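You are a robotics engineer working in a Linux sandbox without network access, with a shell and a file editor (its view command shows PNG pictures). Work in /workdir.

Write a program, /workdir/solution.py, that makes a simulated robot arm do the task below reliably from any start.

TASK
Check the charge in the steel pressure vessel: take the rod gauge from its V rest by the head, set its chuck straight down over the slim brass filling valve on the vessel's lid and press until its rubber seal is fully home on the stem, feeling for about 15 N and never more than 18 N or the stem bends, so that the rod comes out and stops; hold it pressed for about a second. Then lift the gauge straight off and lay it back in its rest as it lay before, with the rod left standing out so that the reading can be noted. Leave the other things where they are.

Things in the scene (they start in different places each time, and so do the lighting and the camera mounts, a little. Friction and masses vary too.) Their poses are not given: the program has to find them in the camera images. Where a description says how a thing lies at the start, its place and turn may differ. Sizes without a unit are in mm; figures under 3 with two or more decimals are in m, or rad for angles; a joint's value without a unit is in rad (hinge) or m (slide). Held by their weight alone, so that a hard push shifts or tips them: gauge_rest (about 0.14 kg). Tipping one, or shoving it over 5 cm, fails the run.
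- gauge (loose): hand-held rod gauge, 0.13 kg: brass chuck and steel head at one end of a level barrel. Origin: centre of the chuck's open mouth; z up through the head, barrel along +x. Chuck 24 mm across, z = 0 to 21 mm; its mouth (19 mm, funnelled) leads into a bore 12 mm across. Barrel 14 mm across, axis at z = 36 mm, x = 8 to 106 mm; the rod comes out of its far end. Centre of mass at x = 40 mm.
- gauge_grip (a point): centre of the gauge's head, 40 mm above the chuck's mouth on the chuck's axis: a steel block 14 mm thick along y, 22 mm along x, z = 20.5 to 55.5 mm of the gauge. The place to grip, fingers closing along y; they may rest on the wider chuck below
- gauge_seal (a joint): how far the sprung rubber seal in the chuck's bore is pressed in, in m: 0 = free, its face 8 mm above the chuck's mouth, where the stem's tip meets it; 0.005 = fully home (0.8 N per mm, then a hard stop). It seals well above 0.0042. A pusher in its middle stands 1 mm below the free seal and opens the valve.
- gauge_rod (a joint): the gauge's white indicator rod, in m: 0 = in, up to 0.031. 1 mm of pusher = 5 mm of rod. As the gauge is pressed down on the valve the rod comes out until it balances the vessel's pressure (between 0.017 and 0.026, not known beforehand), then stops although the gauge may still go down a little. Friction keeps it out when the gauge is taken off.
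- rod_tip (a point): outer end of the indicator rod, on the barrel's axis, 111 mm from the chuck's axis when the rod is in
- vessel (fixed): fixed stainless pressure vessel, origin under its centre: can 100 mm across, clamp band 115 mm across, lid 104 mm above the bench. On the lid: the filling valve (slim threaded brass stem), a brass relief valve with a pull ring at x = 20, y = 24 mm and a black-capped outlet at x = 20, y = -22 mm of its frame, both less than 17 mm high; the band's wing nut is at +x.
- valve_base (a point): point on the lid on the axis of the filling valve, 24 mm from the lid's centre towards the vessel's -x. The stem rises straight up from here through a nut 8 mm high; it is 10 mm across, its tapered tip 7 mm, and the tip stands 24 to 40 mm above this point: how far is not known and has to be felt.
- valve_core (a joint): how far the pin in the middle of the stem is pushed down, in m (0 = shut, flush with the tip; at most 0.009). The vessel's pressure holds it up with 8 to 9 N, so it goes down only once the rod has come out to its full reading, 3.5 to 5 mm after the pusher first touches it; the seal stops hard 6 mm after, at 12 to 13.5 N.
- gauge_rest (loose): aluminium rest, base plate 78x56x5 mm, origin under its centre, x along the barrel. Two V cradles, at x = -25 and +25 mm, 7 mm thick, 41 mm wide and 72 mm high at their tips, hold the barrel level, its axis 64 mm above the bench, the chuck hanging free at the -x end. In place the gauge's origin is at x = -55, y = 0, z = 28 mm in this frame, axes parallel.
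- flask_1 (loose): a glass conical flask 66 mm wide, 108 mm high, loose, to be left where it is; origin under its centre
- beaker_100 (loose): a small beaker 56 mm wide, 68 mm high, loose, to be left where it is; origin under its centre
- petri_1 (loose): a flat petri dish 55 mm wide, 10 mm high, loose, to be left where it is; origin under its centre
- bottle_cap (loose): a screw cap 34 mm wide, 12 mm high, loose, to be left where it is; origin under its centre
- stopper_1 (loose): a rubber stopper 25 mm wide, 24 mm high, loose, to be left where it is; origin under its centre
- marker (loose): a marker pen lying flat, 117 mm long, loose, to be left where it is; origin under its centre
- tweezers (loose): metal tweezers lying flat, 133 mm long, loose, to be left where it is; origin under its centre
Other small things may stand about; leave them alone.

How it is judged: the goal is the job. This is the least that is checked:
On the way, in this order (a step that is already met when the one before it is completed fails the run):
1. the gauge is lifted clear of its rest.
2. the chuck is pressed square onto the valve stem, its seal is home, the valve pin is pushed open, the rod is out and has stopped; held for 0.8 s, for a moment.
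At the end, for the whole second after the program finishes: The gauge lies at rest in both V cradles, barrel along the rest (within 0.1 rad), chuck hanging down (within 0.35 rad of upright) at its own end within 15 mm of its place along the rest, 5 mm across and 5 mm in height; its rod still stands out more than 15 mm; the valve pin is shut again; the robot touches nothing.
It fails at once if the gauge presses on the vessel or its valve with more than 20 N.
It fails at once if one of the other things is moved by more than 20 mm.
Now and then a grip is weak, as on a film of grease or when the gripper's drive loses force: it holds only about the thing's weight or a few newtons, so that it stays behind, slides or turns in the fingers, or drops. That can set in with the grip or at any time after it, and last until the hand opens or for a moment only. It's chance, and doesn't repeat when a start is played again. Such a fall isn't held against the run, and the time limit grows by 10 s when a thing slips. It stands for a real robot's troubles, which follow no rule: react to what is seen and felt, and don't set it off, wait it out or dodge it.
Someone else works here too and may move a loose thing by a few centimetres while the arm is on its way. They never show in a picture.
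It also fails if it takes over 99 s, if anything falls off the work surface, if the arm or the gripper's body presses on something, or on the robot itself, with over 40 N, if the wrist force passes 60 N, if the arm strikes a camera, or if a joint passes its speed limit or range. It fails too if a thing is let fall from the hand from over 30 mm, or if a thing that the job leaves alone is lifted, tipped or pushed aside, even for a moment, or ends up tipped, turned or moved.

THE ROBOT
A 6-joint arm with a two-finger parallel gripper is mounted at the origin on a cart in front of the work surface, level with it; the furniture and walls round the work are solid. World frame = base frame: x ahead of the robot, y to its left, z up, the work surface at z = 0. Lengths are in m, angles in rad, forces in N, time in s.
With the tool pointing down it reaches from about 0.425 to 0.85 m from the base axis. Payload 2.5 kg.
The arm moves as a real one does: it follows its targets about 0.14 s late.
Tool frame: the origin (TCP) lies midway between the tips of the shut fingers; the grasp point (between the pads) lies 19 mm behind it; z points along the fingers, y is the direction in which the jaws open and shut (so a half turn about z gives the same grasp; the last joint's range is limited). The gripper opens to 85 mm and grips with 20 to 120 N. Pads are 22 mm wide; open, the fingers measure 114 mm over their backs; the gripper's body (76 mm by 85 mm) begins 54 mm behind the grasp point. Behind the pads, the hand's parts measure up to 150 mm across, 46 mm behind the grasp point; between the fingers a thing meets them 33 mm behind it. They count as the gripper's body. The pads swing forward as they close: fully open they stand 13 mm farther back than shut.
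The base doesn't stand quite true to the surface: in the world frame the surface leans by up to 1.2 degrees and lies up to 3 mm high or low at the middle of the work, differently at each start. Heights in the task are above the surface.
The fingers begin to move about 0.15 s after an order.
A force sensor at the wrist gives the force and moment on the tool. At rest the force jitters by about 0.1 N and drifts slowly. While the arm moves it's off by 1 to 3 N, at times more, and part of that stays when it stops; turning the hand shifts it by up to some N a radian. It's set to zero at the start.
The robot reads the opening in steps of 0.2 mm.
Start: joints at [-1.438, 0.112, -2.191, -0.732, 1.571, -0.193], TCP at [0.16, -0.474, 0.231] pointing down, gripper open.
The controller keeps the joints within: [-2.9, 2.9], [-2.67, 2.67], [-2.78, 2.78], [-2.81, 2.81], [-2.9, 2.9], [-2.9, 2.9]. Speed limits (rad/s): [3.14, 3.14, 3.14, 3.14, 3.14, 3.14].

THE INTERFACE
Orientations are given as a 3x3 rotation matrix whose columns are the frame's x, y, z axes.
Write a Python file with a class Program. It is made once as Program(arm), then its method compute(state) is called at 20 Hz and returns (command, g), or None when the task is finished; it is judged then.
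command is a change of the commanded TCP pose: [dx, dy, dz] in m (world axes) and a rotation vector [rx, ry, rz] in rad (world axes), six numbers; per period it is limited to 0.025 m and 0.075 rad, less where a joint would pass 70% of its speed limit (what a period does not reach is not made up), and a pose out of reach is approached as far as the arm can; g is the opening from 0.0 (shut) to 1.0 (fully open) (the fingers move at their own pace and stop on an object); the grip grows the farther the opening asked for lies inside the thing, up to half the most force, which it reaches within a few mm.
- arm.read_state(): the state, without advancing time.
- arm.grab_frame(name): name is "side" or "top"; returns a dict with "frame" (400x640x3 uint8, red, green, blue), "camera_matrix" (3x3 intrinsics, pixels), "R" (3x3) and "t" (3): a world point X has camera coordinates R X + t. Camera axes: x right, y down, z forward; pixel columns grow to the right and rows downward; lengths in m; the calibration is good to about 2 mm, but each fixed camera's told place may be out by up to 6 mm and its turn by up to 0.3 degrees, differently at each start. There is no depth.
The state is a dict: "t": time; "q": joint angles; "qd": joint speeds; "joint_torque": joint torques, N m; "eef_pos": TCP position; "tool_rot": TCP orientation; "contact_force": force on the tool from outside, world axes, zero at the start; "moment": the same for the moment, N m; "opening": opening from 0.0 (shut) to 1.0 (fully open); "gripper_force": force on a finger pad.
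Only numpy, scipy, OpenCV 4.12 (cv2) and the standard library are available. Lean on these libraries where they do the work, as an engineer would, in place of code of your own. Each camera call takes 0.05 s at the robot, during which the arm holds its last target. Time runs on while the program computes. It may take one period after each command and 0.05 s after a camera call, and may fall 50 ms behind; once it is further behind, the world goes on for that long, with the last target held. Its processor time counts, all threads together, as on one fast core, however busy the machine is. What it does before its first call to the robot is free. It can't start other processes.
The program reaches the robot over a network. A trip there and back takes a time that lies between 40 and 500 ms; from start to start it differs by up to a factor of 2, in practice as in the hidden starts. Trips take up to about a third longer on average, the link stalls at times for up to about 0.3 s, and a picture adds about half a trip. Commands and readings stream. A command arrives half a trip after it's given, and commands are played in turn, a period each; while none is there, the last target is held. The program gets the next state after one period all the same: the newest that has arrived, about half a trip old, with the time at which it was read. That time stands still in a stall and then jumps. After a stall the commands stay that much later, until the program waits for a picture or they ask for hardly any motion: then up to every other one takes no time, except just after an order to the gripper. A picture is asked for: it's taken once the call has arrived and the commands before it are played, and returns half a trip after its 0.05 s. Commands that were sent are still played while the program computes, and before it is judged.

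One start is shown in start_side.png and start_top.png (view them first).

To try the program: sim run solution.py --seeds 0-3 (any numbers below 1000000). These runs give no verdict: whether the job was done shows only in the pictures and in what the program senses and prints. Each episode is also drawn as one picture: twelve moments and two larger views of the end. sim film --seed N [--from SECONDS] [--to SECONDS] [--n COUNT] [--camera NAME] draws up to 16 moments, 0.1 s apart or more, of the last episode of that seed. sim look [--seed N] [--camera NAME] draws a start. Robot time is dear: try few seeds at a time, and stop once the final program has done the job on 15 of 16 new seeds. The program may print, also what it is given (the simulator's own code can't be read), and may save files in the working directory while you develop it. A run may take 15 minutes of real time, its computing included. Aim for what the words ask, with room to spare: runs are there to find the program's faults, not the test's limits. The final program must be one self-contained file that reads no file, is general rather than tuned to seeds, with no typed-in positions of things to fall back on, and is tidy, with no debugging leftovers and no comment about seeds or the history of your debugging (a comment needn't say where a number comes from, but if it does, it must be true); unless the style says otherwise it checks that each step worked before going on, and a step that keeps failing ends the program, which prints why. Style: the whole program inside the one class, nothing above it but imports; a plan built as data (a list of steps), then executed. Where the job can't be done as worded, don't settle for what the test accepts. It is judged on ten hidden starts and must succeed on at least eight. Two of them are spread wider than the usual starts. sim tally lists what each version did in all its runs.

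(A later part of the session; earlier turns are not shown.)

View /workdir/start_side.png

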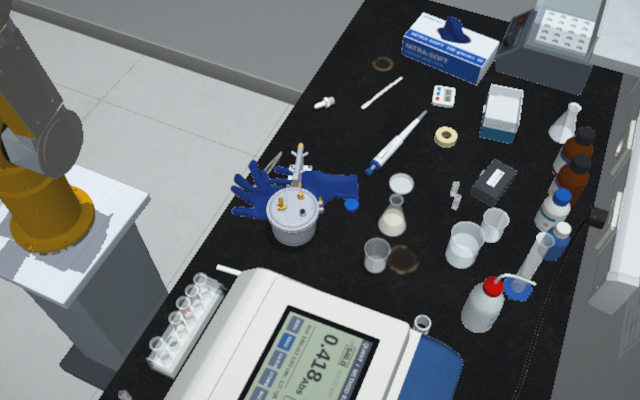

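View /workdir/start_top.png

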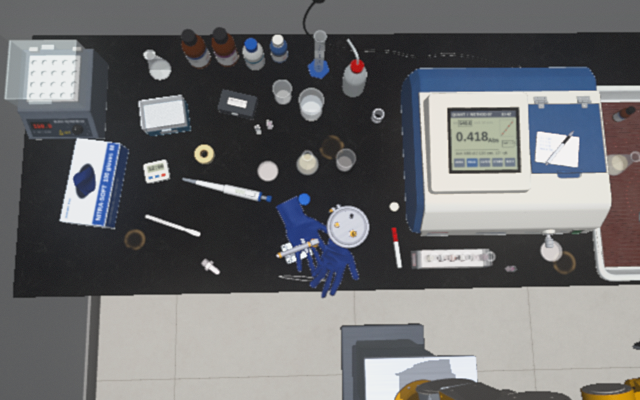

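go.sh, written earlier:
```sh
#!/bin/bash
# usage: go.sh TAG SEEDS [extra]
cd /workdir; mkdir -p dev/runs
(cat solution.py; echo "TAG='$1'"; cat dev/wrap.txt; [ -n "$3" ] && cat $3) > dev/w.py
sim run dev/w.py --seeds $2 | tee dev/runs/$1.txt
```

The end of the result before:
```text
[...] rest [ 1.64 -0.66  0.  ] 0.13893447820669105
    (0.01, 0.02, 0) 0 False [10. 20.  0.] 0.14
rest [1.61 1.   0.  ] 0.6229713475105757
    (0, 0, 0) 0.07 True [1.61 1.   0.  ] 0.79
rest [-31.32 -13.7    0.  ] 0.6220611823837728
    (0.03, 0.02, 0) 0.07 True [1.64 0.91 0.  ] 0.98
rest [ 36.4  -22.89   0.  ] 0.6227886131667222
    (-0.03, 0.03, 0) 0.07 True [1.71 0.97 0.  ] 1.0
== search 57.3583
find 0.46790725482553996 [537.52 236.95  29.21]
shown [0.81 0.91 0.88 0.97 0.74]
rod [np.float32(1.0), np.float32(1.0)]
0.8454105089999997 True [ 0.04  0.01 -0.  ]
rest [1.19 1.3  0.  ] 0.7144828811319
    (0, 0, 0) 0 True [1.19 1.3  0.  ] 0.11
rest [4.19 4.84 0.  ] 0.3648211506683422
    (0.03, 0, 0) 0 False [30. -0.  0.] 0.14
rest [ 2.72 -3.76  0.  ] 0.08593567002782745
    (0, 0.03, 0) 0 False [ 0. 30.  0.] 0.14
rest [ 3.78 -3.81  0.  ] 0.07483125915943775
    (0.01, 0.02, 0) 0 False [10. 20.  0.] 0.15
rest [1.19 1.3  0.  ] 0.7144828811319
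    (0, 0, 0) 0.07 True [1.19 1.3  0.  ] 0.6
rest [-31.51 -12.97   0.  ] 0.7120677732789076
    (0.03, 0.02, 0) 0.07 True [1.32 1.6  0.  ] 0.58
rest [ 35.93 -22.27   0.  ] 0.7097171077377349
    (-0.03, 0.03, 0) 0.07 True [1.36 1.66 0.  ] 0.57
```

```bash
cd /workdir; dev/go.sh b 2-5
```

```text
seed 2: ran (49.06 s, 0.73 s of it while the program computed)
  peaks (forces smoothed over 0.04 s; joint_speed as a share of its limit): {'wrist_N': 16.16, 'joint_speed': 0.34}
  printed:
    [0.0] survey
    /workdir/dev/runs/b_f6bdf01f.pkl
    score vessel 0.6935450421377504
    score gauge 0.39755089242357283
    [0.0] calibrate
    adjust [-0.83 -1.72  0.46  1.1  -0.34  0.47  1.87  0.1   0.04  0.08  2.24 -0.33 -3.42 -1.23  0.37 -2.87 -1.11 -0.18] 1.3501322144847618
    stem 0.03300000000000001
    [6.6] grip
    grip gap 0.001485404482503283
    shown [0.93 0.79 0.88]
    [11.9] lift
    hold [-1.8  -0.39 -1.17] -0.028 -0.029
    shown [0.93 0.86 0.91]
    [13.1] aim
    hold [-0.62 -0.23  1.7 ] -0.012 -0.012
    shown [0.96 0.85 0.89]
    [16.4] press
    press -0.0056636136317277964 0.0065733156931434555 [-1.12 -0.11 15.02] [  0.03  -0.57 -12.19]
    [35.2] read
    hold [-0.07  0.12  0.44] -0.006 -0.006
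    shown [0.98 0.86 0.91]
    rod [np.float32(1.0), np.float32(1.0)]
    [35.8] lay back
    hold [-0.84  0.66 -1.3 ] -0.005 -0.004
    shown [0.96 0.91 0.9 ]
    rest [-0.29 -0.26  0.  ] 0.6233780996861349
    felt [-0.5  -0.07  1.48]
    [44.3] inspect
    find 0.5340458387328103 [428.32 294.24  28.34]
    shown [0.83 0.91 0.97 0.87 0.77 0.89]
    rest [0.2  0.09 0.  ] 0.6234047448871509
    rod [np.float32(1.0), np.float32(1.0)]
    inspect [ 1.12 -0.4   1.82] [ 0.01 -0.03 -0.01] True
    46.7 s: the gauge is back in its rest with the rod out.
seed 3: ran (50.31 s, 2.32 s of it while the program computed)
  peaks (forces smoothed over 0.04 s; joint_speed as a share of its limit): {'wrist_N': 15.58, 'joint_speed': 0.3}
  printed:
    [0.0] survey
    /workdir/dev/runs/b_26156daa.pkl
    score vessel 0.5832837628600475
    score gauge 0.29733508985064944
    [0.0] calibrate
    adjust [ 2.02 -0.81 -1.85 -0.26  1.12 -0.58  1.29  0.12  0.48 -2.3   1.78  0.38 -0.11  3.6  -2.69  0.51  3.19 -4.71] 3.9619709338415436
    stem 0.03300000000000001
    [6.6] grip
    grip gap 0.001439866216426707
    shown [0.88 0.28 0.89]
    [11.9] lift
    hold [-1.14  1.45 -0.1 ] -0.007 -0.007
    shown [0.81 0.37 0.87]
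    [13.0] aim
    hold [-0.49 -0.54 -0.05] -0.001 -0.001
    shown [0.91 0.83 0.84]
    [16.7] press
    press -0.00557410976285758 0.006651895790804191 [-0.67 -0.32 14.86] [ -0.93   0.07 -12.15]
    [33.8] read
    hold [ 0.02 -0.29 -0.08] 0.002 0.002
    shown [0.93 0.84 0.84]
    rod [np.float32(1.0), np.float32(1.0)]
    [34.4] lay back
    hold [-0.13 -0.12  0.41] 0.002 0.003
    shown [0.9  0.83 0.84]
    rest [ 1.45 -0.2  -0.  ] 0.5169627286564722
    felt [-0.18 -0.01  0.23]
    [43.5] inspect
    find 0.3485155148073426 [561.57  86.73  23.97]
    shown [0.61 0.85 0.93 0.43 0.73 0.91]
    rest [-0.77 -1.44  0.  ] 0.6785284593330098
    rod [np.float32(1.0), np.float32(1.0)]
    inspect [ 1.29  2.03 -0.58] [ 0.06 -0.02 -0.01] True
    47.0 s: the gauge is back in its rest with the rod out.
seed 4: ran (43.21 s, 1.14 s of it while the program computed)
  peaks (forces smoothed over 0.04 s; joint_speed as a share of its limit): {'wrist_N': 15.19, 'joint_speed': 0.31}
  printed:
    [0.0] survey
    /workdir/dev/runs/b_6998b337.pkl
    score vessel 0.6252417247273888
    score gauge 0.3904354400983089
    [0.0] calibrate
    adjust [-1.71  2.95  0.04 -2.6  -0.06  0.55 -1.64  1.32  0.49 -0.25 -1.81 -1.16  5.88 -1.7   3.44  6.49 -1.88  1.79] 3.9978985960460927
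    stem 0.03600000000000001
    [6.5] grip
    grip gap 0.00043835273651152216
    shown [0.89 0.66 0.71]
    [11.6] lift
    hold [ 0.14 -0.47  1.56] 0.01 0.01
    shown [0.95 0.66 0.87]
    [12.7] aim
    hold [-0.45  0.13 -0.52] -0.019 -0.019
    shown [0.96 0.78 0.71]
    [15.8] press
    press -0.00486647325305609 0.006656568151278852 [-0.82  0.1  13.71] [  0.73  -0.26 -11.72]
    [29.6] read
    hold [0.25 0.06 0.03] 0.001 0.001
    shown [0.96 0.74 0.83]
    rod [np.float32(1.0), np.float32(1.0)]
    [30.1] lay back
    hold [-0.05 -0.18  0.42] 0.009 0.009
    shown [0.97 0.76 0.88]
    rest [-0.12  0.03  0.  ] 0.6005311289812822
    felt [-0.05  0.11  1.57]
    [38.2] inspect
    find 0.4166349370905399 [479.48 301.3   33.49]
    shown [0.76 0.87 0.97 0.78 0.83]
    rest [0.31 0.24 0.  ] 0.6158438721703343
    rod [np.float32(1.0), np.float32(1.0)]
    inspect [ 0.19 -0.64  2.57] [ 0.03 -0.01 -0.01] True
    40.6 s: the gauge is back in its rest with the rod out.
seed 5: ran (50.79 s, 1.56 s of it while the program computed)
  peaks (forces smoothed over 0.04 s; joint_speed as a share of its limit): {'wrist_N': 14.44, 'joint_speed': 0.31}
  printed:
    [0.0] survey
    /workdir/dev/runs/b_37c91cb5.pkl
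    score vessel 0.6870429452346671
    score gauge 0.41348149926377226
    [0.0] calibrate
    adjust [-0.76 -0.25  0.43 -1.02  0.5   0.06 -1.76 -0.14 -0.4   1.12 -1.11 -1.19  1.69  0.07  0.27  0.76 -0.14  1.48] 1.8068036300446224
    stem 0.040000000000000015
    [6.5] grip
    grip gap 0.002151235131701525
    shown [0.89 0.73 0.9 ]
    [12.2] lift
    hold [ 1.92 -0.03 -0.6 ] 0.014 0.013
    shown [0.83 0.89 0.88]
    [13.3] aim
    hold [-0.33  0.29  0.13] 0.002 0.003
    shown [0.91 0.88]
    [17.2] press
    press -0.005959293941299713 0.006782254553864331 [-0.48 -0.46 15.59] [ -0.77  -0.64 -12.71]
    [33.6] read
    hold [-0.1   0.04  0.05] -0.001 -0.001
    shown [0.88 0.88]
    rod [np.float32(1.0)]
    [34.3] lay back
    hold [ 0.03 -0.47 -0.17] -0.008 -0.008
    shown [0.89 0.87 0.9 ]
    rest [-1.49  0.13  0.  ] 0.5525573603125643
    felt [ 0.1   0.04 -0.26]
    [44.5] inspect
    find 0.43815627965174164 [505.53 254.33  25.92]
    shown [0.92 0.86 0.82 0.72 0.88 0.89]
    rest [0.53 0.88 0.  ] 0.5485967239306752
    rod [np.float32(1.0), np.float32(1.0)]
    inspect [ 0.35 -0.8  -0.73] [ 0.03 -0.03  0.  ] True
    47.8 s: the gauge is back in its rest with the rod out.
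seed 2 drawn, picture: /workdir/pics/film_11_2.png
seed 3 drawn, picture: /workdir/pics/film_11_3.png
seed 4 drawn, picture: /workdir/pics/film_11_4.png
seed 5 drawn, picture: /workdir/pics/film_11_5.png
4 run
```

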